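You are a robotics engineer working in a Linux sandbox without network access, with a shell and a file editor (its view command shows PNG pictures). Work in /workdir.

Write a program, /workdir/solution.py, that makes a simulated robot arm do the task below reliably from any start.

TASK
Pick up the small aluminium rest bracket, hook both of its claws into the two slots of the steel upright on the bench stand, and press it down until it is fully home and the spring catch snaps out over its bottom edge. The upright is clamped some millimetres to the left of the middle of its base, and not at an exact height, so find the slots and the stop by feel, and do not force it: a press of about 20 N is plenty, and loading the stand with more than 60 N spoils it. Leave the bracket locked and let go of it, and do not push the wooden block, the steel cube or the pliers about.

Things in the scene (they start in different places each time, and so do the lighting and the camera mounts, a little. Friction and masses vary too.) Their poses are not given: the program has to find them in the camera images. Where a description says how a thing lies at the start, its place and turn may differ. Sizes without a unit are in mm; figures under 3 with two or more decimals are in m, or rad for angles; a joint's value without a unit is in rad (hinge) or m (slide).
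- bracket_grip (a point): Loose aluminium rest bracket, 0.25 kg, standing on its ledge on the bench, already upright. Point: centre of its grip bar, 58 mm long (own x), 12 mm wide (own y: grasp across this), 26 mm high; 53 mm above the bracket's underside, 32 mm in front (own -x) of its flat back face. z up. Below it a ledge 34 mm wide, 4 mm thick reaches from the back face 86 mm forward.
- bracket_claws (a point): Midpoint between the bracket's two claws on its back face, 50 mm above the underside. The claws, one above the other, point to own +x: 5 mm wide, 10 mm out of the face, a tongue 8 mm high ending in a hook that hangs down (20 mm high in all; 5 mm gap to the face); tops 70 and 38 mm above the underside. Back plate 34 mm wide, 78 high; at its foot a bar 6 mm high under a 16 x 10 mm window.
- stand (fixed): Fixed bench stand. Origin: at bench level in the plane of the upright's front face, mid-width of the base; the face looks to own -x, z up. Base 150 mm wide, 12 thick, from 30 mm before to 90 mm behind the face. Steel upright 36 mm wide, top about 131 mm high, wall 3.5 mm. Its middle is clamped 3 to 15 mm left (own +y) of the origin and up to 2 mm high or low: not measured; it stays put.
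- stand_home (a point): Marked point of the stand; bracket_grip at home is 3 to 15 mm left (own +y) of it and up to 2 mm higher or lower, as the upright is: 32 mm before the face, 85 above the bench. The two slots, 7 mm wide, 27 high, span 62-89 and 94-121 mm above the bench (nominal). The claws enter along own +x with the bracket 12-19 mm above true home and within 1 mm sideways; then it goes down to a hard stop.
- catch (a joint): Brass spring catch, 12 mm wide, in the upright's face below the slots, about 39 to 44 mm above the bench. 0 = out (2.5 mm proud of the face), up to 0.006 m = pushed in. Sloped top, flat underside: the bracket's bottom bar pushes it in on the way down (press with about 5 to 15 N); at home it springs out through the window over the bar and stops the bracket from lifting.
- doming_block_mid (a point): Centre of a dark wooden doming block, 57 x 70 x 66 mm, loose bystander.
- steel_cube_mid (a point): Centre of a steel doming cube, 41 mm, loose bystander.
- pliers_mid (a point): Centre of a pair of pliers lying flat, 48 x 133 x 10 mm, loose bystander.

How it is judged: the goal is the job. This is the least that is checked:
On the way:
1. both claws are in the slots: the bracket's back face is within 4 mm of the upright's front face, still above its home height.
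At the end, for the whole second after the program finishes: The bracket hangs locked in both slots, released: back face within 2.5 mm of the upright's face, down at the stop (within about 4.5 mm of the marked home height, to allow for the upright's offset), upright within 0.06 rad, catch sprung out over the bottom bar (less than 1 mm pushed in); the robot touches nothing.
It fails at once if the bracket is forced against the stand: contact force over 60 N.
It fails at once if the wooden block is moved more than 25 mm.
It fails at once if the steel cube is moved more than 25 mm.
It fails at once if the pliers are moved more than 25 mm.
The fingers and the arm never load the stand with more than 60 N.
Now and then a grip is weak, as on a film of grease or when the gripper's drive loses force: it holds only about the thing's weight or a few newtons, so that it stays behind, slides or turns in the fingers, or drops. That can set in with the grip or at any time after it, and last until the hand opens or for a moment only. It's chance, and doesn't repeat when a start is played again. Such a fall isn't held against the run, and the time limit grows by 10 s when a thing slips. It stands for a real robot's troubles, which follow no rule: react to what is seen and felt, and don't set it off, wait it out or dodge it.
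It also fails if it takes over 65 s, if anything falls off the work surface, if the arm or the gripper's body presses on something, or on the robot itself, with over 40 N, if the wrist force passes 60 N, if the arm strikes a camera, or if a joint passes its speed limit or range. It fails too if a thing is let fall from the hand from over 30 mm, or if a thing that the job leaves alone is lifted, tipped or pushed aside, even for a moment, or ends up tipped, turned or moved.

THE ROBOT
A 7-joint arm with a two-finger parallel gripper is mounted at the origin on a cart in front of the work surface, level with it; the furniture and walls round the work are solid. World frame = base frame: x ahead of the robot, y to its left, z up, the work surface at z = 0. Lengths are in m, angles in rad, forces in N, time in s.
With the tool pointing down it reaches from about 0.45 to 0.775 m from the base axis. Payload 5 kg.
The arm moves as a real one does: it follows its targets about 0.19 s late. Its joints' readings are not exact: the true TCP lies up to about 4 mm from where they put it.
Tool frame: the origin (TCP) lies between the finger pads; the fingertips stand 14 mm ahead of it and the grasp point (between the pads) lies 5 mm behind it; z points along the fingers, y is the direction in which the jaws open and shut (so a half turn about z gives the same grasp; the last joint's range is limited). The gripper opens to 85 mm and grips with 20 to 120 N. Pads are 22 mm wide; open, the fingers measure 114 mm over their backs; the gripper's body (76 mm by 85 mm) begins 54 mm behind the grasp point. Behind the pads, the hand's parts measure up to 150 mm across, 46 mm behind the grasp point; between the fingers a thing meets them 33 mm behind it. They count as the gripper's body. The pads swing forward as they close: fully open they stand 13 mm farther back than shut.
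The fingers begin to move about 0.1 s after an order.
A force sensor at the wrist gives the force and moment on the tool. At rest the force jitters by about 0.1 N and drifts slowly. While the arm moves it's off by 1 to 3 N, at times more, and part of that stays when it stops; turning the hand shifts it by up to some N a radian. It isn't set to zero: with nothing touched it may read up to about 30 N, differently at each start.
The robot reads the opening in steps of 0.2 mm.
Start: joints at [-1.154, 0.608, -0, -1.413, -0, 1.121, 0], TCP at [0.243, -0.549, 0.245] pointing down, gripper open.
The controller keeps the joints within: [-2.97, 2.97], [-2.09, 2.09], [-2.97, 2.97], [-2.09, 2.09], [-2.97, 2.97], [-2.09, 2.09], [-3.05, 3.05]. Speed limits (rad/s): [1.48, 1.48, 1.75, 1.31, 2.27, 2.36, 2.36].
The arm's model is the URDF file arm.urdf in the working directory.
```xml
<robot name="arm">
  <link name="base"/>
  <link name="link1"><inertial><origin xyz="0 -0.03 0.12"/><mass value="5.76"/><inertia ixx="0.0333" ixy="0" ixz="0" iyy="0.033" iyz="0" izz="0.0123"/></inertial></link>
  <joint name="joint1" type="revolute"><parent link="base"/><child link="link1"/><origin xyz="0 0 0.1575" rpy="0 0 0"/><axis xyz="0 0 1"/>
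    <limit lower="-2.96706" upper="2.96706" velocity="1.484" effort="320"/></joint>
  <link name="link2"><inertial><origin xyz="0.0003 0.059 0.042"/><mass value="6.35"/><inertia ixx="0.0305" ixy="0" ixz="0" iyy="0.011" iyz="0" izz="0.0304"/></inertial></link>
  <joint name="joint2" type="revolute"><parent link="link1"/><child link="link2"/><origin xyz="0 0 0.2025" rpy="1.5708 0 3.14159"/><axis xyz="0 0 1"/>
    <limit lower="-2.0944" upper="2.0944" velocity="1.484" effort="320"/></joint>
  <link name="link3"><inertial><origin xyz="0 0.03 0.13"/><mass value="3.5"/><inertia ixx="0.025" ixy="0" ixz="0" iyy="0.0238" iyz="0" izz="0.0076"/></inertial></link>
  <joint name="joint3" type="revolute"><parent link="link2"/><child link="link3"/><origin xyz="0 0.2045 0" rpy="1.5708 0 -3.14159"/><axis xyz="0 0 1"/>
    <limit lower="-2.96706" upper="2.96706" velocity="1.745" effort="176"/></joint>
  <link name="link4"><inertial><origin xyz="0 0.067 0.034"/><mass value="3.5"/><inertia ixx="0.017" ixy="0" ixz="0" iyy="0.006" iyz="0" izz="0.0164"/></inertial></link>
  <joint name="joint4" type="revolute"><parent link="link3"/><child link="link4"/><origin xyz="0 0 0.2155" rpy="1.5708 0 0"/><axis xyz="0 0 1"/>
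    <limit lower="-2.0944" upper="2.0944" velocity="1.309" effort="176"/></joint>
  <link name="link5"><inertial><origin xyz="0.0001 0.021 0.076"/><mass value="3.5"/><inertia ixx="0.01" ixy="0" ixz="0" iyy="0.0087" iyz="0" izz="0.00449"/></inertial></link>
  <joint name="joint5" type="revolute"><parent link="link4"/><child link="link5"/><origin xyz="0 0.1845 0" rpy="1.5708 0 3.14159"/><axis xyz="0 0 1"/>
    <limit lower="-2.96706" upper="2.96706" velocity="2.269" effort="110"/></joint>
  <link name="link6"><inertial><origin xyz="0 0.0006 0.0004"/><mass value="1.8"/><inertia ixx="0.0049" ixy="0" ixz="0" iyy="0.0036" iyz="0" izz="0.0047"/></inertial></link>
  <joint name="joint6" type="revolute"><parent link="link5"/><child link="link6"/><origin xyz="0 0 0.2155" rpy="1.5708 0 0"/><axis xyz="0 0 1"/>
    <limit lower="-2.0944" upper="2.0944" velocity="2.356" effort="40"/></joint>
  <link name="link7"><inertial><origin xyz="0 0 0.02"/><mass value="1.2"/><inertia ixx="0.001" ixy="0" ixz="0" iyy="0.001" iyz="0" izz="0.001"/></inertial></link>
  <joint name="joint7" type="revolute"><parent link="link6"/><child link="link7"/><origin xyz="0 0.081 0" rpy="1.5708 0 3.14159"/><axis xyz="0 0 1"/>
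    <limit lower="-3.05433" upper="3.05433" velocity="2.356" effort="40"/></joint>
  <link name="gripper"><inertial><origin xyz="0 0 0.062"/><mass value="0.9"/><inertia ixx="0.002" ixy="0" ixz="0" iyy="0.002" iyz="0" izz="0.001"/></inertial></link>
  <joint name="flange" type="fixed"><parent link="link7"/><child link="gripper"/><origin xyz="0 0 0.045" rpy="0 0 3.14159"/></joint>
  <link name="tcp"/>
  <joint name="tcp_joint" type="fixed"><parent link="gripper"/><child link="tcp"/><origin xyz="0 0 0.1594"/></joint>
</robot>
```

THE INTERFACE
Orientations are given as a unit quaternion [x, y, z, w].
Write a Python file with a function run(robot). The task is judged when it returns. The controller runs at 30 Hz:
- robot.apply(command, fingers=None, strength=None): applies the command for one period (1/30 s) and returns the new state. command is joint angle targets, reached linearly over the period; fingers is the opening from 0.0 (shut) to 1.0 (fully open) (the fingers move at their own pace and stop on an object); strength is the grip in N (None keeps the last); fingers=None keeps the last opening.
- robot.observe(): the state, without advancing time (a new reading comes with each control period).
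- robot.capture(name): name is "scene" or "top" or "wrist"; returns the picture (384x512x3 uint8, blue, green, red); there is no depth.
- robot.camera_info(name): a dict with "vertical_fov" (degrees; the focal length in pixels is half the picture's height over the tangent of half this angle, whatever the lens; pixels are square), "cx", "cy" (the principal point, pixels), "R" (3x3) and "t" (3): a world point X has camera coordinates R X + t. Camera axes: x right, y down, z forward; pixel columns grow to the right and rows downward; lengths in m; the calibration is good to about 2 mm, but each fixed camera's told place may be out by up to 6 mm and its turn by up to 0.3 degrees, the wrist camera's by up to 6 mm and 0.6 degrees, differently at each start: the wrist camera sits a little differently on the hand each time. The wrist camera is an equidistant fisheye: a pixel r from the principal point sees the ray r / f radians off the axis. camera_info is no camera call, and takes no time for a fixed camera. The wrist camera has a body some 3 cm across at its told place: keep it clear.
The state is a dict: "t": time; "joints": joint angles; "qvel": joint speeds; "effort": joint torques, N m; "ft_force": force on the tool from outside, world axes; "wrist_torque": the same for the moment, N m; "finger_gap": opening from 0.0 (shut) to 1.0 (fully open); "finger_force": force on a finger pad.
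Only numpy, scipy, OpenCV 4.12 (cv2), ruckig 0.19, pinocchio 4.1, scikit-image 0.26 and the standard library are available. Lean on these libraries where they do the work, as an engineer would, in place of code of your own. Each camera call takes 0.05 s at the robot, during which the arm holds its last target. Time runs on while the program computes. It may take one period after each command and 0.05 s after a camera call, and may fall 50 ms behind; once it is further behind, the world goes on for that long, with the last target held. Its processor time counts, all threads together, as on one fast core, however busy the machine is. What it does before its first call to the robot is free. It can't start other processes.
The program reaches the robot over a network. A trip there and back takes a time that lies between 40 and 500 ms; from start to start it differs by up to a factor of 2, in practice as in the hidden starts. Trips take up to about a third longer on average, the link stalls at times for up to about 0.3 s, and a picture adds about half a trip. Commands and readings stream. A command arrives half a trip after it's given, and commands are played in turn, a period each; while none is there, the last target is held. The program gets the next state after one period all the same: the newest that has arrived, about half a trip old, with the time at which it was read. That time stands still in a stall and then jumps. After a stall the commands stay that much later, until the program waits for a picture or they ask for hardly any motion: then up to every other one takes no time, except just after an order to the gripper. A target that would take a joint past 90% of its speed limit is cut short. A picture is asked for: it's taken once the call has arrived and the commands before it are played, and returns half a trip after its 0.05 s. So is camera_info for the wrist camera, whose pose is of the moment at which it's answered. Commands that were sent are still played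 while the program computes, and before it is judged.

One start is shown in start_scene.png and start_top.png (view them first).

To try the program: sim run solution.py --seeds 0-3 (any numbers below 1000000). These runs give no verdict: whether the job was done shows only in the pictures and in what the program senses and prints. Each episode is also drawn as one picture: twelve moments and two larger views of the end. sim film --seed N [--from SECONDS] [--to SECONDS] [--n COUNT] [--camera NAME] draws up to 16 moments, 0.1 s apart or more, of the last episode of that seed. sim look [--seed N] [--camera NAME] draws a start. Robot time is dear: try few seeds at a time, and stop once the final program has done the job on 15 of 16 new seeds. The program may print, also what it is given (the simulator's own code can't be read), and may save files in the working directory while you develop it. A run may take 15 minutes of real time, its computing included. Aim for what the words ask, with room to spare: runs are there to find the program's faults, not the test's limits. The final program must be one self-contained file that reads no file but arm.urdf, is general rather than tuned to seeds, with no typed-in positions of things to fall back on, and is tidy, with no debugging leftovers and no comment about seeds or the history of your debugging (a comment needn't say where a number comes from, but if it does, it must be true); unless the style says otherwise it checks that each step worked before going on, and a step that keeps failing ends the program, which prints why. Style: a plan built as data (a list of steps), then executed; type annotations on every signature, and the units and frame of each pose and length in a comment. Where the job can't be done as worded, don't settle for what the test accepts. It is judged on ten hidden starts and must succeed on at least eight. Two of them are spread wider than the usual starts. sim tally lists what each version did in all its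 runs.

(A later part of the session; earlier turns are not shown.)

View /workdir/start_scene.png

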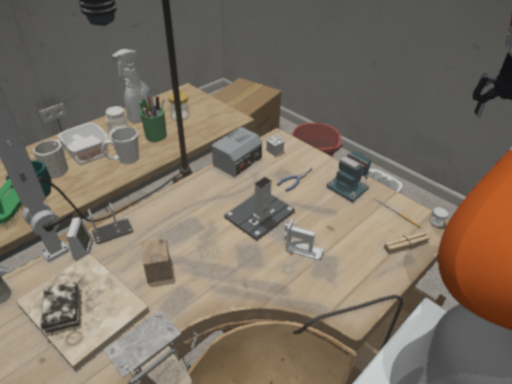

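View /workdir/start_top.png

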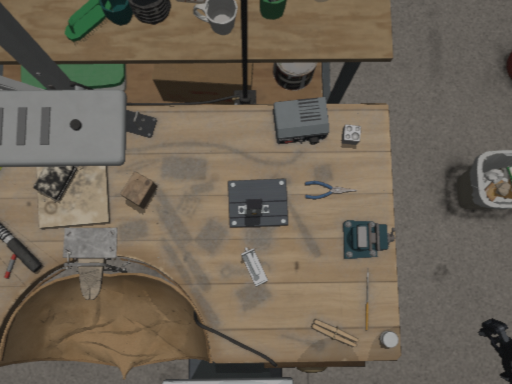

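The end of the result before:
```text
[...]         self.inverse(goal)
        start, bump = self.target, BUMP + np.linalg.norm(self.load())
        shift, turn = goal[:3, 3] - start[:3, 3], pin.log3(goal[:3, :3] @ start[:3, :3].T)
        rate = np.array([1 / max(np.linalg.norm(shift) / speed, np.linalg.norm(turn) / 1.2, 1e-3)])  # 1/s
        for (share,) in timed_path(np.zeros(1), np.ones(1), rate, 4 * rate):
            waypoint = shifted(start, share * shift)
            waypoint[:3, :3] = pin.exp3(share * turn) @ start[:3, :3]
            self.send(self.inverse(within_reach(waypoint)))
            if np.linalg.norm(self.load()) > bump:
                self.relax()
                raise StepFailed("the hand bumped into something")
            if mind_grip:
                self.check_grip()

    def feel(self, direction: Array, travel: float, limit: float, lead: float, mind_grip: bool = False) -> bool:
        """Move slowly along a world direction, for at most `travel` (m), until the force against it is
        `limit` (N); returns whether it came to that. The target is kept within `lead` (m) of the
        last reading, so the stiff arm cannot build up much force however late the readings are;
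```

```bash
cd /workdir && wc solution.py && sed -n 1,470p solution.py
```

```bash
cd /workdir && sed -n 470,960p solution.py
```

```text
  983  6753 50039 solution.py
"""Hang the rest bracket on the bench stand's upright and press it home until the catch locks.

Units: m, rad, N, s, unless a comment says otherwise. A pose is a 4x4 matrix; "b in a" takes
coordinates in frame b to frame a. Frames:
  world    the robot's base, as the joint readings give it; z up, bench at z = 0
  tool     the TCP; z along the fingers, y the way the jaws move, the camera on the +x side
  camera   x right, y down, z forward
  stand    origin at bench level in the plane of the upright's face, mid-width of the base;
           x into the face, z up
  bracket  origin mid-width at the foot of the back face; x along the claws, z up
  upright  the stand's frame, moved sideways and up by as much as the upright is clamped off it
The cameras give first guesses; the slots, the stop and the lock are confirmed by the wrist force.
"""
from __future__ import annotations

import itertools
from collections import Counter
from dataclasses import dataclass, field
from typing import Any, Callable, Sequence

import cv2
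import numpy as np
import pinocchio as pin
from ruckig import InputParameter, Ruckig, Synchronization, Trajectory
from scipy.ndimage import map_coordinates
from scipy.optimize import least_squares

Array = np.ndarray
MM = 1e-3  # m
X, Y, Z = np.eye(3)


class StepFailed(Exception):
    """A step's own check found that it did not work."""


class SlotsMissed(StepFailed):
    """The claws met the upright's face wherever they felt."""


def require(condition: bool, complaint: str) -> None:
    if not condition:
        raise StepFailed(complaint)


# ---------------------------------------------------------------------------------- geometry

def pose(x: float = 0.0, y: float = 0.0, z: float = 0.0,
         roll: float = 0.0, pitch: float = 0.0, yaw: float = 0.0) -> Array:
    """Pose from a place (m) and turns (rad) about the parent frame's x, y and z."""
    result = np.eye(4)
    result[:3, :3] = pin.rpy.rpyToMatrix(roll, pitch, yaw)
    result[:3, 3] = x, y, z
    return result


def coordinates(frame: Array) -> Array:
    """The six arguments of pose() that give this pose."""
    return np.r_[frame[:3, 3], pin.rpy.matrixToRpy(frame[:3, :3])]


def levelled(frame: Array) -> Array:
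    """The same world pose with its z axis straight up."""
    return pose(*frame[:3, 3], yaw=coordinates(frame)[5])


def shifted(frame: Array, offset: Array) -> Array:
    """The pose moved by an offset (m) in its parent frame."""
    return pose(*offset) @ frame


def transform(frame: Array, points: Array) -> Array:
    """Points (m) given in a frame, expressed in that frame's parent."""
    return points @ frame[:3, :3].T + frame[:3, 3]


def box(x: tuple[float, float], y: tuple[float, float], z: tuple[float, float]) -> Array:
    """The corners (m) of a box whose extents are given in mm."""
    return MM * np.array(list(itertools.product(x, y, z)), float)


inv = np.linalg.inv

# Shapes as convex parts, typed in mm. Sizes not in the task text were taken from pictures.
# Bracket frame: back plate and claws; ledge and lip; grip bar and post; tops of plate and claw.
PLATE = [box((-4, 0), (-17, 17), (0, 78)),
         box((5, 10), (-2.5, 2.5), (50, 70)), box((0, 10), (-2.5, 2.5), (62, 70)),
         box((5, 10), (-2.5, 2.5), (18, 38)), box((0, 10), (-2.5, 2.5), (30, 38))]
LEDGE = [box((-86, 0), (-17, 17), (0, 4)), box((-86, -83), (-17, 17), (0, 12))]
HANDLE = [box((-61, -3), (-5.5, 5.5), (40, 65.5)), box((-61, -51), (-4, 4), (4, 40))]
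TOP_FACES = [box((-4, 0), (-17, 17), (78, 78)), box((0.5, 10), (-2.5, 2.5), (70, 70))]
SHUT_FINGERS = [box((-45, -17), (-24, 24), (38, 90))]     # bracket frame, as they hold it
BASE = [box((-30, 90), (-75, 75), (0, 10))]               # stand frame, up to its rounded edge
COLUMN = [box((0, 22), (-16, 34), (0, 132))]              # stand frame: wherever the upright may be
CAP = [box((-0.7, 22.7), (-18.7, 18.7), (130.3, 131.3))]  # upright frame: its black top
BLOCK = [box((-28.5, 28.5), (-35, 35), (0, 66))]          # own frame: origin under its centre
# Tool frame, fully open: the ends of the pads, and the rest of the fingers.
PADS = [box((-10, 10), (43.1 * s, 50.5 * s), (-18, -0.2)) for s in (1, -1)]
FINGERS = ([box((-14, 14), (46 * s, 62 * s), (-60, -12)) for s in (1, -1)]
           + [box((-10, 10), (43.1 * s, 50.5 * s), (-38, -17)) for s in (1, -1)])

UPRIGHT_OFFSET = 9 * MM   # middle of the range in which the upright is clamped, stand's y
HOME = 32 * MM            # height of the bracket's origin when it is home, upright frame
ENTRY = HOME + 15.5 * MM  # its height in the middle of the window in which the claws enter
GRASP = pose(-31 * MM, 0.0, 53 * MM, roll=np.pi)  # tool in bracket: pads over the centre of mass


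# ------------------------------------------------------------------------------------ vision

WOOD_WARMTH = 0.32  # log(red / blue) of the bench, above that of the aluminium in the same light


def warmth(image: Array) -> Array:
    """log(red / blue): tells wood from metal, and hardly changes in a shadow."""
    colours = cv2.GaussianBlur(image.astype(np.float32), (0, 0), 0.5) + 2.0
    return np.log(colours[..., 2] / colours[..., 0])


def redness(image: Array) -> Array:
    """A hue that tells the wooden block from the bench, in light and shadow."""
    blue, green, red = cv2.split(np.log(cv2.GaussianBlur(image.astype(np.float32), (0, 0), 1.0) + 2.0))
    return red - 1.6 * green + 0.6 * blue


def focal_length(info: dict[str, Any], image: Array) -> float:
    """In pixels."""
    return image.shape[0] / 2 / np.tan(np.radians(info["vertical_fov"]) / 2)


class BenchMap:
    """The top camera's picture laid on a grid just above the bench."""

    CELL = 3 * MM                      # grid spacing
    XS = np.arange(0.30, 0.90, CELL)   # world, m: the part of the bench near the arm's reach
    YS = np.arange(-0.42, 0.42, CELL)
    LEVEL = 15 * MM                    # world z

    def __init__(self, image: Array, info: dict[str, Any]) -> None:
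        x, y = np.meshgrid(self.XS, self.YS, indexing="ij")
        rays = np.dstack([x, y, np.full_like(x, self.LEVEL)]) @ np.transpose(info["R"]) + info["t"]
        pixels = focal_length(info, image) * rays[..., :2] / rays[..., 2:] + (info["cx"], info["cy"])
        plan = cv2.remap(image, pixels.astype(np.float32), None, cv2.INTER_LINEAR,
                         borderMode=cv2.BORDER_REPLICATE)
        self.in_reach = np.hypot(x, y) < 0.84
        middle = (np.abs(np.hypot(x, y) - 0.6) < 0.15) & (np.abs(y) < 0.25)
        tint, grey = warmth(plan), plan.mean(axis=2, dtype=np.float32)
        usual = np.median(tint[middle])
        self.wood = np.clip(0.5 + (tint - 0.47 * usual) / 0.08, 0, 1)
        self.metal = (1 - self.wood) * np.clip((tint - usual + 0.62) / 0.1, 0, 1)
        self.dark = np.clip((1.05 - grey / np.median(grey[middle])) / 0.25, 0, 1)
        hue = redness(plan)
        self.reddish = self.wood * np.clip((hue - np.median(hue[middle]) - 0.01) / 0.02, 0, 1)

    def rectangle(self, inside: Array, around: Array, length: float, width: float) -> tuple[Array, float]:
        """World pose of the centre of the best patch of this size (m, own x and y) and these looks,
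        its x axis pointing away from the robot; and the match, 0 to 1."""
        rim = 12 * MM
        reach = int(np.hypot(length / 2 + rim, width / 2 + rim) / self.CELL) + 2
        x, y = self.CELL * np.mgrid[-reach:reach + 1, -reach:reach + 1].astype(np.float32)
        best = (np.eye(4), 0.0)
        for yaw in np.radians(np.arange(-90, 90, 5)):
            outside = np.maximum(np.abs(x * np.cos(yaw) + y * np.sin(yaw)) - length / 2,
                                 np.abs(y * np.cos(yaw) - x * np.sin(yaw)) - width / 2)
            core = np.clip(0.5 - outside / self.CELL, 0, 1)
            ring = np.clip(0.5 - (outside - rim) / self.CELL, 0, 1) - core
            match = (self.in_reach * cv2.filter2D(inside, -1, core / core.sum())
                     * cv2.filter2D(around, -1, ring / ring.sum()))
            i, j = np.unravel_index(match.argmax(), match.shape)
            if match[i, j] > best[1]:
                best = (pose(self.XS[i], self.YS[j], yaw=yaw), float(match[i, j]))
        return best


class WristView:
    """One fisheye picture, and its cues: images that fall across a thing's outline, going out."""

    def __init__(self, image: Array, info: dict[str, Any], wood: float | None) -> None:
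        """`wood` is the bench's warmth, or None to measure it in this picture."""
        self.focal = focal_length(info, image)
        self.centre = np.array([info["cx"], info["cy"]])  # pixels
        self.size = np.array(image.shape[1::-1])          # pixels
        above_fingers = image[:2 * len(image) // 3]
        self.wood = float(np.quantile(warmth(above_fingers), 0.65)) if wood is None else wood
        colours = cv2.GaussianBlur(image.astype(np.float32), (0, 0), 0.6)
        grey = colours.mean(axis=2)
        light = cv2.GaussianBlur(grey, (0, 0), 5) + 10
        excess_red = (colours[..., 2] * np.exp(WOOD_WARMTH - self.wood) - colours[..., 0]) / light
        self.cues = {"cool": -excess_red, "neutral": -np.abs(excess_red),
                     "dark": -grey / light, "bright": 0.7 * grey / light, "reddish": 8 * redness(image)}

    def pixels(self, points: Array) -> Array:
        """Where points (m, camera frame) appear."""
        radius = np.hypot(points[..., 0], points[..., 1])[..., None] + 1e-12
        angle = np.arctan2(radius, points[..., 2:])
        return self.centre + self.focal * angle * points[..., :2] / radius

    def fall(self, cues: Sequence[str], pixels: Array, outward: Array) -> Array:
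        """The most by which any of the cues falls from `pixels - outward` to `pixels + outward`."""
        ends = np.moveaxis(np.stack([pixels - outward, pixels + outward]), -1, 0)[::-1]
        return np.max([np.subtract(*map_coordinates(self.cues[cue], ends, order=1, mode="nearest"))
                       for cue in cues], axis=0)

    def nearest_edges(self, cues: Sequence[str], pixels: Array, normals: Array, reach: float) -> Array:
        """How far (pixels, up to `reach`) along each normal the cues fall most; NaN if nowhere."""
        steps = np.arange(-reach - 0.5, reach + 0.6, 0.5)
        fall = self.fall(cues, pixels[:, None] + steps[:, None] * normals[:, None], normals[:, None])
        fall = np.minimum(fall, 0.2 + 0.3 * fall)  # a strong edge is hardly likelier than a clear one
        peak = 1 + np.argmax((fall * np.exp(-0.5 * (steps / reach) ** 2))[:, 1:-1], axis=1)
        before, at, after = (fall[np.arange(len(peak)), peak + k] for k in (-1, 0, 1))
        between = 0.5 * (before - after) / np.minimum(before - 2 * at + after, -1e-9)
        return np.where(at > 0.05, steps[peak] + 0.5 * np.clip(between, -1, 1), np.nan)


@dataclass(frozen=True)
class Outline:
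    """The joint outline of convex parts (m, own frame), and the cues in which it shows."""
    cues: Sequence[str]
    spacing: float  # m between outline points
    parts: Sequence[Array]
    screens: Sequence[Array] = ()  # parts that may hide it, but whose own outline is not used

    def trace(self, view: WristView, seen: Array) -> tuple[Array, Array]:
        """Outline points (m, own frame) and their outward normals in the picture, when the own
        frame's pose in the camera is `seen`."""
        def flat(points: Array) -> Array:
            in_camera = transform(seen, points)
            return in_camera[:, :2] / in_camera[:, 2:]

        def right_of(start: Array, end: Array) -> Array:
            along = (end - start) / (np.linalg.norm(end - start, axis=1, keepdims=True) + 1e-12)
            return np.c_[along[:, 1], -along[:, 0]]

        rims = [part[cv2.convexHull(flat(part).astype(np.float32), returnPoints=False).ravel()]
                for part in (*self.parts, *self.screens)]
        starts = np.vstack(rims[:len(self.parts)])
        spans = np.vstack([np.roll(rim, -1, axis=0) - rim for rim in rims[:len(self.parts)]])
        counts = (np.linalg.norm(spans, axis=1) / self.spacing).astype(int)
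        shares = np.concatenate([(np.arange(n) + 0.5) / max(n, 1) for n in counts])[:, None]
        spans = np.repeat(spans, counts, axis=0)
        points = np.repeat(starts, counts, axis=0) + shares * spans
        ahead = points + 1e-3 * spans

        just_outside = flat(points) + 2.5 / view.focal * right_of(flat(points), flat(ahead))
        pixels = view.pixels(transform(seen, points))
        keep = np.all((pixels > 4) & (pixels < view.size - 5), axis=1)
        for corners in map(flat, rims):
            normals = right_of(corners, np.roll(corners, -1, axis=0))
            keep &= np.any(just_outside @ normals.T > np.sum(corners * normals, axis=1), axis=1)
        return points[keep], right_of(pixels, view.pixels(transform(seen, ahead)))[keep]


FINGERTIP_LOOKS = [Outline(["cool"], MM, PADS, FINGERS)]
BASE_LOOKS = [Outline(["cool"], 4 * MM, BASE, COLUMN)]
CAP_LOOKS = [Outline(["dark"], MM, CAP)]
LOOSE_LOOKS = [Outline(["neutral", "bright"], 2 * MM, PLATE + LEDGE + HANDLE),
               Outline(["bright"], 2 * MM, TOP_FACES[:1])]
HANGING_LOOKS = [Outline(["neutral", "bright"], 2 * MM, PLATE[:1] + LEDGE + HANDLE), LOOSE_LOOKS[1]]
BLOCK_LOOKS = [Outline(["reddish"], 2 * MM, BLOCK)]
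HELD_LOOKS = [Outline(["neutral"], 2 * MM, PLATE + LEDGE, SHUT_FINGERS), Outline(["bright"], MM, TOP_FACES)]


def scan(view: WristView, looks: Sequence[Outline], seen: Array, span: Sequence[float], step: float,
         turns: Sequence[Array] = (np.eye(4),)) -> Array:
    """The pose (thing in camera) near `seen` whose outlines have the most contrast. Tries shifts of
    up to `span` (m, own x, y and z) on a grid of `step` (m), each with the `turns` (own frame)."""
    axes = [step * np.arange(-round(half / step), round(half / step) + 1) for half in span]
    shifts = np.array(list(itertools.product(*axes))) @ seen[:3, :3].T  # camera frame
    best = (seen, 0.0)
    for turn, score in zip(turns, np.zeros((len(turns), len(shifts)))):
        for outline in looks:
            points, normals = outline.trace(view, seen @ turn)
            some = slice(None, None, 1 + len(points) // 80)
            in_camera = transform(seen @ turn, points[some])
            pixels = view.pixels(in_camera + shifts[:, None])
            outward = normals[some] * (0.7 + 0.5 * step * view.focal / in_camera[:, 2:])
            contrast = view.fall(outline.cues, pixels, outward)
            score += np.clip(contrast, -0.25, 0.25).sum(axis=1) * some.step
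        if score.max() > best[1]:
            best = (shifted(seen @ turn, shifts[score.argmax()]), score.max())
    return best[0]


def fit(view: WristView, looks: Sequence[Outline], seen: Array, spread: Sequence[float],
        reaches: Sequence[float] = (5, 3, 2, 2)) -> tuple[Array, Array]:
    """Lay a thing's outlines on the picture's edges, starting from `seen` (thing in camera).
    `spread` is how far off its six coordinates may be (m and rad, own frame; 0 = known), and
    `reaches` how far (pixels) each round looks for edges.
    Returns the pose, and for each outline the share of it that lies on an edge."""
    def moved(change: Array) -> Array:
        return seen @ pose(*(change * spread))

    def misfit(change: Array, points: Array, normals: Array, edges: Array, reach: float) -> Array:
        error = np.sum((view.pixels(transform(moved(change), points)) - edges) * normals, axis=1)
        return np.r_[error / np.sqrt(1 + (2.5 * error / reach) ** 2), change]  # outliers count little

    change, shares = np.zeros(6), np.zeros(len(looks))
    for reach in reaches:
        matches = []
        for outline in looks:
            points, normals = outline.trace(view, moved(change))
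            pixels = view.pixels(transform(moved(change), points))
            matches.append((points, normals, pixels, view.nearest_edges(outline.cues, pixels, normals, reach)))
        points, normals, pixels, distance = map(np.concatenate, zip(*matches))
        found = np.isfinite(distance)
        if found.sum() < 15:
            return seen, 0 * shares
        shares = np.array([np.sum(np.abs(off) < 1.2) / max(len(off), 1) for *_, off in matches])
        edges = pixels + distance[:, None] * normals
        change = least_squares(misfit, change, args=(points[found], normals[found], edges[found], reach),
                               max_nfev=8).x
    return moved(change), shares


# ------------------------------------------------------------------------------------ motion

PERIOD = 1 / 30     # s
MIN_REACH = 0.415   # m from the base axis: nearer, the elbow meets its limit
BUMP = 15.0         # N: more than a move through free air ever shows
CREEP = 0.3 * MM    # m/s
GRIP = 120.0        # N


def within_reach(tool: Array) -> Array:
    """The tool's world pose, moved straight out from the base axis if it is too near."""
    stretch = max(1.0, MIN_REACH / np.hypot(*tool[:2, 3]))
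    return shifted(tool, (stretch - 1) * tool[:3, 3] * (X + Y))


def timed_path(start: Array, goal: Array, speed: Array, acceleration: Array) -> list[Array]:
    """A straight, jerk-limited path from rest to rest, one point per period."""
    request = InputParameter(len(start))
    request.current_position, request.target_position = list(start), list(goal)
    request.max_velocity, request.max_acceleration = list(speed), list(acceleration)
    request.max_jerk = list(8 * acceleration)
    request.synchronization = Synchronization.Phase
    path = Trajectory(len(start))
    Ruckig(len(start)).calculate(request, path)
    times = np.minimum(np.arange(PERIOD, path.duration + PERIOD, PERIOD), path.duration)
    return [np.array(path.at_time(time)[0]) for time in times]


class Arm:
    """Moves of the tool, and what the arm senses. All poses are tool in world."""

    def __init__(self, robot: Any) -> None:
        self.model = pin.buildModelFromUrdf("arm.urdf")
        self.data = self.model.createData()
        self.tcp = self.model.getFrameId("tcp")
        self.robot = robot
        self.state = robot.observe()
        self.joints = np.array(self.state["joints"])  # last command, rad
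        self.opening = 1.0                            # last order to the fingers
        self.least_grip = 0.0                         # lowest pad force since they closed, N
        self.forces = [np.array(self.state["ft_force"])]  # latest readings, N, world axes
        self.unloaded = self.forces[0]                    # the reading out of contact

    def forward(self, joints: Array) -> Array:
        pin.framesForwardKinematics(self.model, self.data, np.asarray(joints))
        return self.data.oMf[self.tcp].homogeneous.copy()

    def inverse(self, goal: Array) -> Array:
        """Joint angles near the last command; joint 3 stays put, which keeps the elbow up."""
        joints, free = self.joints.copy(), [0, 1, 3, 4, 5, 6]
        for _ in range(60):
            now = self.forward(joints)
            error = np.r_[goal[:3, 3] - now[:3, 3], pin.log3(goal[:3, :3] @ now[:3, :3].T)]
            if np.abs(error).max() < 1e-6:
                break
            jacobian = pin.computeFrameJacobian(self.model, self.data, joints, self.tcp,
                                                pin.LOCAL_WORLD_ALIGNED)
            change = np.linalg.solve(jacobian[:, free], error)
            joints[free] += change * min(1.0, 0.3 / np.abs(change).max())
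        joints[6] = (joints[6] + np.pi) % (2 * np.pi) - np.pi
        if np.abs(error).max() > 1e-4 or np.any(np.abs(joints) > self.model.upperPositionLimit - 0.005):
            raise StepFailed(f"the place {goal[:3, 3].round(3)} is out of reach")
        return joints

    @property
    def target(self) -> Array:
        return self.forward(self.joints)

    @property
    def actual(self) -> Array:
        return self.forward(self.state["joints"])

    def load(self) -> Array:
        """The force on the tool (N, world axes), counted from the last tare."""
        return np.mean(self.forces[-2:], axis=0) - self.unloaded

    def holds_something(self) -> bool:
        return self.opening == 0.0 and self.state["finger_gap"] > 0.05 and self.state["finger_force"] > 1.0

    def check_grip(self) -> None:
        """Fail unless the fingers have held with their full force ever since they closed."""
        require(self.holds_something(), "the bracket has dropped out of the fingers")
        require(self.least_grip > 0.85 * GRIP, f"the grip has weakened to {self.least_grip:.0f} N")

    def send(self, joints: Array) -> None:
        self.joints = joints
        self.state = self.robot.apply(joints, self.opening, GRIP)
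        self.least_grip = min(self.least_grip, self.state["finger_force"])
        self.forces = self.forces[-3:] + [np.array(self.state["ft_force"])]

    def wait(self, until: Callable[[], bool], timeout: float) -> bool:
        """Hold still until the condition is met, for at most `timeout` (s)."""
        for _ in range(round(timeout / PERIOD)):
            self.send(self.joints)
            if until():
                return True
        return False

    def pause(self, duration: float) -> None:
        """Hold still until the readings are `duration` (s) newer."""
        end = self.state["t"] + duration
        self.wait(lambda: self.state["t"] >= end, duration + 1.0)

    def settle(self) -> None:
        """Wait for the arm to catch up with its target, or to rest short of it under a load."""
        overdue = self.state["t"] + 0.6
        self.wait(lambda: np.abs(self.state["joints"] - self.joints).max() < 3e-4
                  or (self.state["t"] > overdue and np.abs(self.state["qvel"]).max() < 0.004), 1.5)

    def tare(self) -> None:
        """Note the force reading at rest and out of contact: its offset changes with each move."""
        self.settle()
        self.pause(0.1)
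        self.unloaded = np.mean(self.forces, axis=0)

    def relax(self) -> None:
        """Take the place where the arm is as its target: it stops, and most of any load goes."""
        self.send(self.inverse(self.actual))

    def swing(self, goal: Array) -> None:
        """A quick move in joint space, for use above everything on the bench."""
        speed = 0.7 * self.model.velocityLimit
        for joints in timed_path(self.joints, self.inverse(goal), speed, 2.5 * speed):
            self.send(joints)

    def glide(self, goal: Array, speed: float = 0.18, mind_grip: bool = False) -> None:
        """A straight move at up to `speed` (m/s), bent only where it would leave the arm's reach.
        Fails on a bump and, if it is to mind the grip, on losing that."""
        goal = within_reach(goal)
        self.inverse(goal)
        start, bump = self.target, BUMP + np.linalg.norm(self.load())
        shift, turn = goal[:3, 3] - start[:3, 3], pin.log3(goal[:3, :3] @ start[:3, :3].T)
        rate = np.array([1 / max(np.linalg.norm(shift) / speed, np.linalg.norm(turn) / 1.2, 1e-3)])  # 1/s
        for (share,) in timed_path(np.zeros(1), np.ones(1), rate, 4 * rate):
            waypoint = shifted(start, share * shift)
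            waypoint[:3, :3] = pin.exp3(share * turn) @ start[:3, :3]
            self.send(self.inverse(within_reach(waypoint)))
            if np.linalg.norm(self.load()) > bump:
                self.relax()
                raise StepFailed("the hand bumped into something")
            if mind_grip:
                self.check_grip()

    def feel(self, direction: Array, travel: float, limit: float, lead: float, mind_grip: bool = False) -> bool:
        """Move slowly along a world direction, for at most `travel` (m), until the force against it is
        `limit` (N); returns whether it came to that. The target is kept within `lead` (m) of the
        last reading, so the stiff arm cannot build up much force however late the readings are;
        beyond that it only creeps, and only while fresh readings come in."""
        start, sent = self.target, 0.0
        read = moved = self.state["t"]  # s: time of the last reading, and of the last advance
        while self.state["t"] < moved + 0.6:
            reached = (self.actual[:3, 3] - start[:3, 3]) @ direction
            if -self.load() @ direction > limit:
                self.send(self.inverse(shifted(start, reached * direction)))
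                return True
            if mind_grip:
                self.check_grip()
```

```text
                self.check_grip()
            creep = CREEP * min(self.state["t"] - read, PERIOD)
            read = self.state["t"]
            moved = read if sent < travel else moved
            sent = min(sent + np.clip(reached + lead - sent, creep, lead / 6), travel)
            self.send(self.inverse(shifted(start, sent * direction)))
        return False

    def open_fingers(self, opening: float) -> None:
        """To this opening (0 to 1), waiting until they are there."""
        self.opening = opening
        require(self.wait(lambda: self.state["finger_gap"] > opening - 0.03, 1.5), "the fingers did not open")

    def close_fingers(self) -> None:
        self.opening = 0.0
        self.wait(lambda: self.state["finger_force"] > 0.85 * GRIP, 1.2)
        self.pause(0.1)
        self.least_grip = self.state["finger_force"]
        self.relax()  # the pads swing forward as they close, and press down what they hold


# --------------------------------------------------------------------------------------- job

LOOK_HEIGHT = 0.165     # tool z in the world for pictures from above: clears the upright
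LOOK_REACH = 0.70       # m from the base axis, for these: tools hang over the back of the bench
AJAR = 0.42             # finger opening round the bar: narrow, as things may stand close by
CARRY_HEIGHT = 18 * MM  # of the bracket's underside: over the pliers and the stand's base
STANDOFF = 40 * MM      # back face to upright, at which the bracket is clear of the stand's base
POISED = 13.5 * MM      # back face to upright, at which the claws are just clear of the face
ENTERED = 4 * MM        # back face to upright, below which the claws can only be in the slots
PRESS = 18.0            # N at which the press is called off; it peaks a few N higher
ATTITUDES = {           # how the loose bracket may rest: its pose in the one that it was thought to have
    "standing": pose(),
    "reversed": pose(-82 * MM, yaw=np.pi),
    "propped": pose(z=14 * MM, pitch=-0.16)}  # fallen with its back end on the stand's base
# Where the claws feel for the slots, one row per attempt: (left, up) from where the camera puts
# them, m, upright frame. The steps are smaller than the 2 x 7 mm window in which they enter.
PROBES = MM * np.array([[(0, 0), (1.3, 0), (-1.3, 0)],
                        [(0, 0), (2.6, 0), (-2.6, 0)],
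                        [(0, 3), (0, -3), (1.3, 3)]])


@dataclass
class Job:
    """What the steps know."""
    robot: Any
    arm: Arm
    lens: dict[str, Any]          # the wrist camera's description
    mount: Array                  # camera in tool
    parked: Array                 # tool in world at the start, where it hides nothing
    mount_refined: bool = False   # by a picture of the bracket in the hand
    wood: float | None = None     # warmth of the bench in the wrist camera
    bench: float = 0.0            # world z of the bench, m: the joint readings are a little off
    stand: Array = field(default_factory=pose)    # the stand's own frame in world
    upright: Array = field(default_factory=pose)  # in world
    bracket: Array = field(default_factory=pose)  # in world, where it was last seen or let go
    block: Array = field(default_factory=pose)    # the wooden block's own frame in world
    lane: float = 0.0             # upright y, m, at which there is room to stand off from the face
    handled: bool = False         # the bracket has been gripped, so it may lie anyhow
    hanging: bool = False         # the bracket was last seen hanging in the slots
    held: Array = field(default_factory=pose)     # bracket in tool
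    hold_seen: bool = False       # `held` has been measured since the fingers closed
    searches: int = 0             # rows of PROBES that found no slots

    def bench_map(self) -> BenchMap:
        return BenchMap(self.robot.capture("top"), self.robot.camera_info("top"))

    def look(self) -> tuple[WristView, Array]:
        """A wrist picture at rest, and the camera's world pose."""
        self.arm.settle()
        view = WristView(self.robot.capture("wrist"), self.lens, self.wood)
        self.wood = view.wood
        return view, self.arm.actual @ self.mount

    def tool_for(self, gap: float, height: float, side: float = 0.0) -> Array:
        """Tool in world that holds the bracket square to the upright: `gap` before the face,
        `height` up and `side` to the left (m, upright frame)."""
        return self.upright @ pose(-gap, side, height) @ inv(self.held)

    def place(self) -> tuple[float, float, float]:
        """The held bracket's gap, height and side, as in tool_for()."""
        x, y, z = (inv(self.upright) @ self.arm.actual @ self.held)[:3, 3]
        return -x, z, y

    def over_base(self, bracket: Array) -> bool:
        """Whether the foot of the back plate, at this world pose, is above the stand's base."""
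        x, y, _ = (inv(self.stand) @ bracket)[:3, 3]
        return -30 * MM < x < 90 * MM and abs(y) < 75 * MM

    def room(self, bracket: Array) -> float:
        """Distance (m) in plan view from the block to the bracket, at this world pose."""
        x, y = np.meshgrid(np.linspace(-86, 10, 33), np.linspace(-17, 17, 13))  # mm, bracket frame
        points = transform(inv(self.block) @ bracket, MM * np.c_[x.ravel(), y.ravel(), 0 * x.ravel()])
        outside = np.maximum(np.abs(points) - BLOCK[0].max(axis=0), 0)
        return float(np.linalg.norm(outside[:, :2], axis=1).min())


def report(finding: str) -> None:
    print(f"           {finding}")


def look_pose(thing: Array, behind: float) -> Array:
    """Tool in world, pointing down, about `behind` (m, own -x) a thing's world pose."""
    x, y, _, _, _, yaw = coordinates(levelled(thing) @ pose(-behind))
    radius = np.hypot(x, y)
    stretch = np.clip(radius, MIN_REACH, LOOK_REACH) / radius
    return pose(stretch * x, stretch * y, LOOK_HEIGHT, roll=np.pi, yaw=yaw)


def turns_about(pivot: Array, axis: str, limit: float, step: float) -> list[Array]:
    """Turns of up to `limit` (rad) in "pitch" or "yaw" about a point (m, own frame)."""
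    return [pose(*pivot) @ pose(**{axis: angle}) @ pose(*-pivot)
            for angle in np.arange(-limit, limit + step / 2, step)]


def spot_bracket(bench: BenchMap) -> Array:
    """The standing bracket's rough world pose; it may be the wrong way round."""
    middle, match = bench.rectangle(bench.metal, bench.wood, 92 * MM, 36 * MM)
    require(match > 0.55, "the top camera shows no standing bracket")
    return middle @ pose(41 * MM)


def survey(job: Job) -> None:
    """Find the stand, the bracket and the block roughly, from the top camera."""
    bench = job.bench_map()
    middle, match = bench.rectangle(bench.metal * bench.dark, bench.wood, 120 * MM, 150 * MM)
    require(match > 0.5, "the top camera does not show the stand")
    job.stand = middle @ pose(-30 * MM)
    job.block, match = bench.rectangle(bench.reddish, 1 - bench.reddish, 63 * MM, 76 * MM)
    require(match > 0.2, "the top camera does not show the wooden block")
    job.bracket = spot_bracket(bench)


def measure_stand(job: Job) -> None:
    """From above the stand: correct the camera's mount by the fingertips, then find the upright."""
    job.arm.swing(look_pose(job.stand, 25 * MM))
    view, _ = job.look()
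    seen = scan(view, FINGERTIP_LOOKS, inv(job.mount), (8 * MM, 8 * MM, 6 * MM), 2 * MM)
    seen, (share,) = fit(view, FINGERTIP_LOOKS, seen, [3 * MM] * 3 + [0] * 3)
    require(share > 0.3, "the wrist camera does not show the fingertips")
    job.mount = inv(seen)
    camera = job.arm.actual @ job.mount

    seen = scan(view, BASE_LOOKS, inv(camera) @ job.stand, (24 * MM, 24 * MM, 0), 4 * MM)
    seen, (share,) = fit(view, BASE_LOOKS, seen, [5 * MM, 5 * MM, 3 * MM, 0, 0, 0.05], (12, 7, 4, 2.5, 2))
    require(share > 0.5, "the wrist camera does not show the stand's base")
    job.stand = camera @ seen
    job.bench = job.block[2, 3] = job.stand[2, 3]

    seen = scan(view, CAP_LOOKS, seen @ pose(0, UPRIGHT_OFFSET), (3 * MM, 8 * MM, 0), 0.5 * MM)
    seen, (share,) = fit(view, CAP_LOOKS, seen, [MM, MM, MM, 0, 0, 0], (2, 2))
    require(share > 0.4, "the wrist camera does not show the upright's top")
    job.upright = camera @ seen


def choose_lane(job: Job) -> None:
    """The block is taller than the bracket's ledge will be, and may stand right before the upright.
    If it is near, measure it; then pick a line of approach that leaves room for the fingers too."""
    if job.room(job.upright @ pose(-STANDOFF)) < 50 * MM:
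        job.arm.swing(look_pose(job.upright, 140 * MM))
        view, camera = job.look()
        seen = scan(view, BLOCK_LOOKS, inv(camera) @ job.block, (20 * MM, 20 * MM, 0), 4 * MM,
                    turns_about(0 * X, "yaw", np.pi / 2, 0.1))
        seen, (share,) = fit(view, BLOCK_LOOKS, seen, [3 * MM, 3 * MM, 0, 0, 0, 0.1], (7, 4, 3))
        if share > 0.3:
            job.block = camera @ seen
    require(job.room(job.upright @ pose(-POISED)) > MM, "the wooden block stands where the bracket has to go")
    require(np.hypot(*(job.upright @ pose(-POISED) @ GRASP)[:2, 3]) > MIN_REACH,
            "the stand is too near the robot")
    lanes = -np.sign((inv(job.upright) @ job.block)[1, 3]) * MM * np.arange(0, 71, 10)  # upright y, m
    roomy = [lane for lane in lanes if job.room(job.upright @ pose(-STANDOFF, lane)) > 25 * MM]
    job.lane = float(roomy[0] if roomy else lanes[-1])


def likeness(shares: Array) -> float:
    """One figure, 0 to 1, from the fits of the bracket's silhouette and of its plate's top face;
    the latter counts less, as it fades in a shadow."""
    return float(shares @ (0.7, 0.3))


def find_hanging(job: Job, view: WristView, camera: Array) -> tuple[Array, float]:
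    """A world pose for the bracket hanging in the slots, and how well the picture bears that out.
    Its height cannot be judged from above, so this is half way between home and the catch's top."""
    hanging = job.upright @ pose(-0.5 * MM, 0, HOME + 6.5 * MM)
    seen = scan(view, HANGING_LOOKS, inv(camera) @ hanging, (3 * MM, 2 * MM, 8 * MM), MM,
                turns_about(50 * MM * Z, "pitch", 0.04, 0.04))
    _, shares = fit(view, HANGING_LOOKS, seen, [MM, MM, 3 * MM, 0, 0.01, 0.01], (3, 2, 2))
    return hanging, likeness(shares)


def find_standing(job: Job, view: WristView, camera: Array, attitude: Array) -> tuple[Array, float]:
    """The same for the bracket standing near where it was last, in one of the ATTITUDES."""
    x, y, _, _, _, yaw = coordinates(job.bracket)
    span, turn = (44 * MM, 0.6) if job.handled else (24 * MM, 0.1)  # m and rad
    seen = inv(camera) @ pose(x, y, job.bench, yaw=yaw)
    seen = scan(view, LOOSE_LOOKS, seen, (span, span, 0), 4 * MM,
                [about @ attitude for about in turns_about(-40 * MM * X, "yaw", turn, 0.1)])
    seen = scan(view, LOOSE_LOOKS, seen, (3 * MM, 3 * MM, 0), MM, turns_about(-40 * MM * X, "yaw", 0.06, 0.03))
    propped = attitude[2, 3] > 0
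    spread = [3 * MM, 3 * MM, MM, 0.01, 0.02, 0.05] if propped else [3 * MM, 3 * MM, 0, 0, 0, 0.05]
    seen, shares = fit(view, LOOSE_LOOKS, seen, spread, (3, 2, 2))
    bracket = camera @ seen
    if propped:  # on the base, with its claws clear of the upright's face
        possible = job.over_base(bracket @ pose(3 * MM)) and (inv(job.upright) @ bracket)[0, 3] < -7 * MM
    else:
        possible = not job.over_base(bracket @ pose(-3 * MM))
    return bracket, likeness(shares) if possible else 0.0


def measure_bracket(job: Job) -> None:
    """Find from above exactly where the bracket is, and whether it stands, leans or hangs."""
    job.arm.swing(look_pose(job.bracket, 80 * MM))
    view, camera = job.look()
    options = {"standing": find_standing(job, view, camera, ATTITUDES["standing"])}
    if not job.handled:
        options["reversed"] = find_standing(job, view, camera, ATTITUDES["reversed"])
    elif np.linalg.norm((job.bracket - job.upright)[:2, 3]) < 0.12:
        options["propped"] = find_standing(job, view, camera, ATTITUDES["propped"])
        options["hanging"] = find_hanging(job, view, camera)
    best = max(options, key=lambda name: options[name][1])
    require(options[best][1] > 0.5, "the wrist camera does not show the bracket where it should be")
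    job.bracket, job.hanging = options[best][0], best == "hanging"
    report(f"the bracket is {best} (match {options[best][1]:.2f})")
    if best == "reversed":
        job.arm.swing(look_pose(job.bracket, 80 * MM))


def find_in_hand(job: Job, view: WristView) -> tuple[Array, float]:
    """Bracket in tool, and how well it fits. The pads leave it free only to slide and to pitch:
    look near the last known pose and, unless it is plainly there, anywhere that this allows."""
    def near(guess: Array) -> tuple[Array, float]:
        seen = scan(view, HELD_LOOKS, guess, (3 * MM, 0, 3 * MM), MM)
        seen, (share, _) = fit(view, HELD_LOOKS, seen, [2 * MM, 0, 2 * MM, 0, 0.03, 0])
        return job.mount @ seen, share

    known = inv(job.mount) @ job.held  # bracket in camera
    unmoved = near(known)
    if unmoved[1] > 0.8:
        return unmoved
    moved = near(scan(view, HELD_LOOKS, known @ pose(z=-12 * MM), (12 * MM, 0, 18 * MM), 2 * MM,
                      turns_about(GRASP[:3, 3], "pitch", 0.6, 0.05)))
    return moved if moved[1] > unmoved[1] else unmoved


def refine_mount(job: Job, view: WristView) -> None:
    """Use the bracket as a calibration target: gripped where it stands on the bench, it is centred
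    on the tool and square to it."""
    seen = scan(view, HELD_LOOKS, inv(job.mount) @ job.held, (4 * MM, 3 * MM, 5 * MM), MM)
    seen, (share, _) = fit(view, HELD_LOOKS, seen, [2 * MM] * 3 + [0.005] * 3)
    require(share > 0.45, "the bracket is not where it should be in the hand")
    job.held[:3, 3] = (job.mount @ seen)[:3, 3] * (X + Z)
    job.mount, job.mount_refined, job.hold_seen = job.held @ inv(seen), True, True
    job.bench = job.upright[2, 3] = (job.arm.actual @ job.held)[2, 3]


def grasp(job: Job) -> None:
    """Close on the grip bar: over the centre of mass, or nearer the plate if that is out of reach."""
    arm = job.arm
    grips = [pose(forward) @ GRASP for forward in MM * np.arange(0, 13, 3)]  # tool in bracket
    grips = [grip for grip in grips if np.hypot(*(job.bracket @ grip)[:2, 3]) >= MIN_REACH]
    require(bool(grips), "the bracket is too near the robot to be gripped from above")
    goal = job.bracket @ grips[0]
    job.held, job.handled, arm.opening = inv(grips[0]), True, AJAR
    arm.glide(goal @ pose(z=-40 * MM))
    arm.glide(goal, speed=0.1)
    arm.tare()
    arm.close_fingers()
    require(0.08 < arm.state["finger_gap"] < 0.18, "the fingers did not close on the grip bar")
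    arm.check_grip()
    job.hold_seen = False
    if not job.mount_refined:
        refine_mount(job, job.look()[0])


def check_hold(job: Job, view: WristView) -> None:
    """Measure how the bracket sits between the pads; fail if it has moved, or is far off."""
    held, share = find_in_hand(job, view)
    slip = coordinates(pose(*-GRASP[:3, 3]) @ inv(job.held) @ held @ pose(*GRASP[:3, 3]))
    shift, turn = (2.5 * MM, 0.03) if job.hold_seen else (5 * MM, 0.06)  # m and rad, at the pads
    require(share > 0.45 and np.abs(slip[:3]).max() < shift and abs(slip[4]) < turn,
            "the bracket has slipped in the fingers")
    job.held, job.hold_seen = held, True


def lift(job: Job) -> None:
    """Raise the bracket just clear, and see that it came along."""
    job.arm.glide(shifted(job.arm.target, CARRY_HEIGHT * Z), mind_grip=True)
    if not job.over_base(job.bracket):  # against the base its outline does not show: see carry()
        check_hold(job, job.look()[0])


def carry(job: Job) -> None:
    """Bring the bracket to the front of the upright: low, where a fall does no harm, and round the
    stand's base; high only if the block is in that way."""
    gap, _, side = job.place()
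    route = [job.tool_for(STANDOFF, CARRY_HEIGHT, job.lane)]  # tool in world
    if gap < 25 * MM and not job.over_base(job.bracket):  # beside the base, or behind it
        corner = np.copysign(110 * MM, side)  # upright y: half the base, and room for the bracket
        route.insert(0, job.tool_for(STANDOFF, CARRY_HEIGHT, corner))
        if abs(side) < abs(corner):
            route.insert(0, job.tool_for(gap, CARRY_HEIGHT, corner))
    swept = [pin.SE3.Interpolate(pin.SE3(start), pin.SE3(end), share).homogeneous
             for start, end in itertools.pairwise([job.arm.target, *route]) for share in np.linspace(0, 1, 12)]
    room = [job.room(tool @ job.held) for tool in swept]
    if min(room) < min(20 * MM, room[0] - MM, room[-1] - MM):
        route = [shifted(tool, BLOCK[0][:, 2].max() * Z) for tool in (job.arm.target, *route)] + route[-1:]
    for tool in route:
        job.arm.glide(tool, mind_grip=True)
    check_hold(job, job.look()[0])


def slide_to(job: Job, gap: float, side: float, mind_grip: bool) -> None:
    """Move the held bracket level, to this gap and side (m, as in Job.tool_for)."""
    x, y, _ = (inv(job.upright) @ job.arm.target @ job.held)[:3, 3]
    job.arm.glide(shifted(job.arm.target, job.upright[:3, :3] @ (-gap - x, side - y, 0)), 0.06, mind_grip)


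def back_off(job: Job, gap: float, mind_grip: bool) -> None:
    """From the face, draw the claws clear, and go by way of the lane to this gap (m)."""
    if job.lane:
        slide_to(job, POISED, job.place()[2], mind_grip)
        slide_to(job, POISED, job.lane, mind_grip)
    slide_to(job, gap, job.lane or job.place()[2], mind_grip)


def line_up(job: Job) -> None:
    """At the height of the slots, measure the bracket and the upright's top in one picture."""
    job.arm.glide(job.tool_for(32 * MM, ENTRY, job.lane), mind_grip=True)
    view, camera = job.look()
    check_hold(job, view)
    seen = scan(view, CAP_LOOKS, inv(camera) @ job.upright, (3.5 * MM, 3.5 * MM, 4 * MM), 0.5 * MM)
    seen, (share,) = fit(view, CAP_LOOKS, seen, [MM, MM, MM, 0, 0, 0.005], (2, 2, 2))
    if share > 0.5:
        # A picture gives the top's direction far better than its distance. That is also known from
        # the bench's level, to the 2 mm of the clamping: split the difference, along the ray.
        measured = camera @ seen  # upright in world
        rise = np.clip((measured[2, 3] - job.bench) / 2, -2 * MM, 2 * MM)
        ray = transform(measured, CAP[0].mean(axis=0)) - camera[:3, 3]
        job.upright = levelled(shifted(measured, ray * (job.bench + rise - measured[2, 3]) / ray[2]))
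    else:
        report("the upright's top is unclear here; feeling from the earlier measurement")
    if job.lane:
        slide_to(job, POISED, job.lane, mind_grip=True)


def insert(job: Job) -> None:
    """Feel for the slots: the claws either stop on the face, or go in until the plate does."""
    for side, up in PROBES[min(job.searches, len(PROBES) - 1)]:
        job.arm.glide(job.tool_for(POISED, ENTRY + up, side), speed=0.06, mind_grip=True)
        job.arm.tare()
        touched = job.arm.feel(job.upright[:3, 0], POISED + 3.5 * MM, 5.0, 1.4 * MM, mind_grip=True)
        require(touched, "the bracket gave way in the fingers")
        gap, _, side = job.place()
        if gap < ENTERED:
            job.upright = job.upright @ pose(-gap, side)
            report(f"the claws went in {side / MM:+.1f} mm sideways from where the camera put the slots")
            return
    job.searches += 1
    back_off(job, 32 * MM, mind_grip=True)
    raise SlotsMissed("the claws found no slots")


def press(job: Job) -> None:
    """Press the bracket down over the catch, to the hard stop."""
    doubt = 7.5 * MM if job.hanging else 4.5 * MM  # of the bracket's height on the upright
    stopped = job.arm.feel(-Z, job.place()[1] - HOME + doubt, PRESS, 0.7 * MM, mind_grip=True)
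    height = job.place()[1] - HOME
    require(stopped, "the fingers slid down the bracket")
    require(height < doubt, f"the bracket jammed {height / MM:.0f} mm above home")
    report(f"the stop was felt {height / MM:+.1f} mm from where it was expected")


def try_lock(job: Job) -> None:
    """Pull up gently: a catch that has sprung out allows only a little play. Then seat it again."""
    stop = job.place()[1]
    locked = job.arm.feel(Z, 3.5 * MM, 8.0, 0.6 * MM, mind_grip=True)
    require(locked, "nothing held against the pull: the catch is not out, or the fingers slid")
    report(f"the catch held against the pull after {(job.place()[1] - stop) / MM:.1f} mm")
    job.arm.feel(-Z, 2.5 * MM, 4.0, 0.5 * MM)


def let_go(job: Job) -> None:
    """Open the fingers and draw them off the bar."""
    arm = job.arm
    arm.settle()
    job.bracket = arm.actual @ job.held
    arm.open_fingers(AJAR)
    arm.glide(arm.target @ pose(z=-45 * MM))


def inspect(job: Job) -> None:
    """See from above that the bracket still hangs on the upright."""
    job.arm.swing(look_pose(job.bracket, 80 * MM))
    _, share = find_hanging(job, *job.look())
    require(share > 0.4, "the bracket is not seen on the upright")


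def set_down(job: Job) -> None:
    """Lower a bracket that may have slipped in the fingers until it is on the bench."""
    arm = job.arm
    gap, height, side = job.place()
    if gap < STANDOFF - 5 * MM and abs(height - ENTRY) < 15 * MM and abs(side) < 80 * MM:
        back_off(job, STANDOFF, mind_grip=False)
    held, share = find_in_hand(job, job.look()[0])
    if share > 0.55:
        job.held = held
    clearance = transform(arm.target @ job.held, LEDGE[0])[:, 2].min() - job.bench
    if share > 0.55 and clearance > 4 * MM:
        arm.glide(shifted(arm.target, (4 * MM - clearance) * Z), speed=0.08)
        clearance = 4 * MM
    if clearance > MM and job.arm.holds_something():
        arm.tare()
        arm.feel(-Z, clearance + MM, 4.0, 0.8 * MM)


def hook_on(job: Job) -> bool:
    """With the claws in the slots, go down until the hooks can bear the bracket. If something
    stops that, a tug away from the face tells whether they have caught all the same."""
    drop = job.place()[1] - (HOME + 4 * MM)
    blocked = drop > MM and job.arm.feel(-Z, drop, PRESS, 0.7 * MM)
    return not blocked or job.arm.feel(-job.upright[:3, 0], ENTERED, 8.0, MM)


def start_afresh(job: Job) -> None:
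    """Get the bracket out of the hand safely, wherever it is, so that it can be gripped anew."""
    job.arm.settle()
    if job.arm.holds_something() and not job.hanging:
        gap, _, side = job.place()
        in_slots = -10 * MM < gap < ENTERED and abs(side) < 20 * MM
        if not (in_slots and hook_on(job)):
            set_down(job)
    let_go(job)


def search_bench(job: Job) -> None:
    """Move out of the top camera's way, and look for the bracket on the whole bench."""
    job.arm.swing(job.parked)
    job.arm.settle()
    job.bracket = spot_bracket(job.bench_map())


def hold_still(job: Job) -> None:
    job.arm.pause(0.2)


@dataclass(frozen=True)
class Remedy:
    """What to do about a failure, and the step from which to go on afterwards."""
    action: Callable[[Job], None]
    resume: str


@dataclass(frozen=True)
class Step:
    name: str
    action: Callable[[Job], None]
    remedy: Remedy
    loose_only: bool = False  # left out if the bracket already hangs in the slots


REGRIP = Remedy(start_afresh, "measure the bracket")
LOOK_AGAIN = Remedy(hold_still, "line up")  # when the slots were missed with a sound grip
ATTEMPTS = 4  # failures of one step that end the program

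PLAN = [
    Step("survey the bench", survey, Remedy(hold_still, "survey the bench")),
    Step("measure the stand", measure_stand, Remedy(hold_still, "measure the stand")),
    Step("choose a lane", choose_lane, Remedy(hold_still, "choose a lane")),
    Step("measure the bracket", measure_bracket, Remedy(search_bench, "measure the bracket")),
    Step("grasp", grasp, REGRIP),
    Step("lift", lift, REGRIP, loose_only=True),
    Step("carry", carry, REGRIP, loose_only=True),
    Step("line up", line_up, REGRIP, loose_only=True),
    Step("insert the claws", insert, REGRIP, loose_only=True),
    Step("press home", press, REGRIP),
    Step("try the lock", try_lock, REGRIP),
    Step("let go", let_go, Remedy(hold_still, "let go")),
    Step("inspect", inspect, Remedy(hold_still, "measure the bracket")),
]


def execute(plan: Sequence[Step], job: Job) -> None:
    """Work through the plan. Raises StepFailed if a step keeps failing or a remedy fails."""
    names = [step.name for step in plan]
    failures: Counter[str] = Counter()
    index = 0
    while index < len(plan):
        step = plan[index]
        index += 1
        if step.loose_only and job.hanging:
            continue
```

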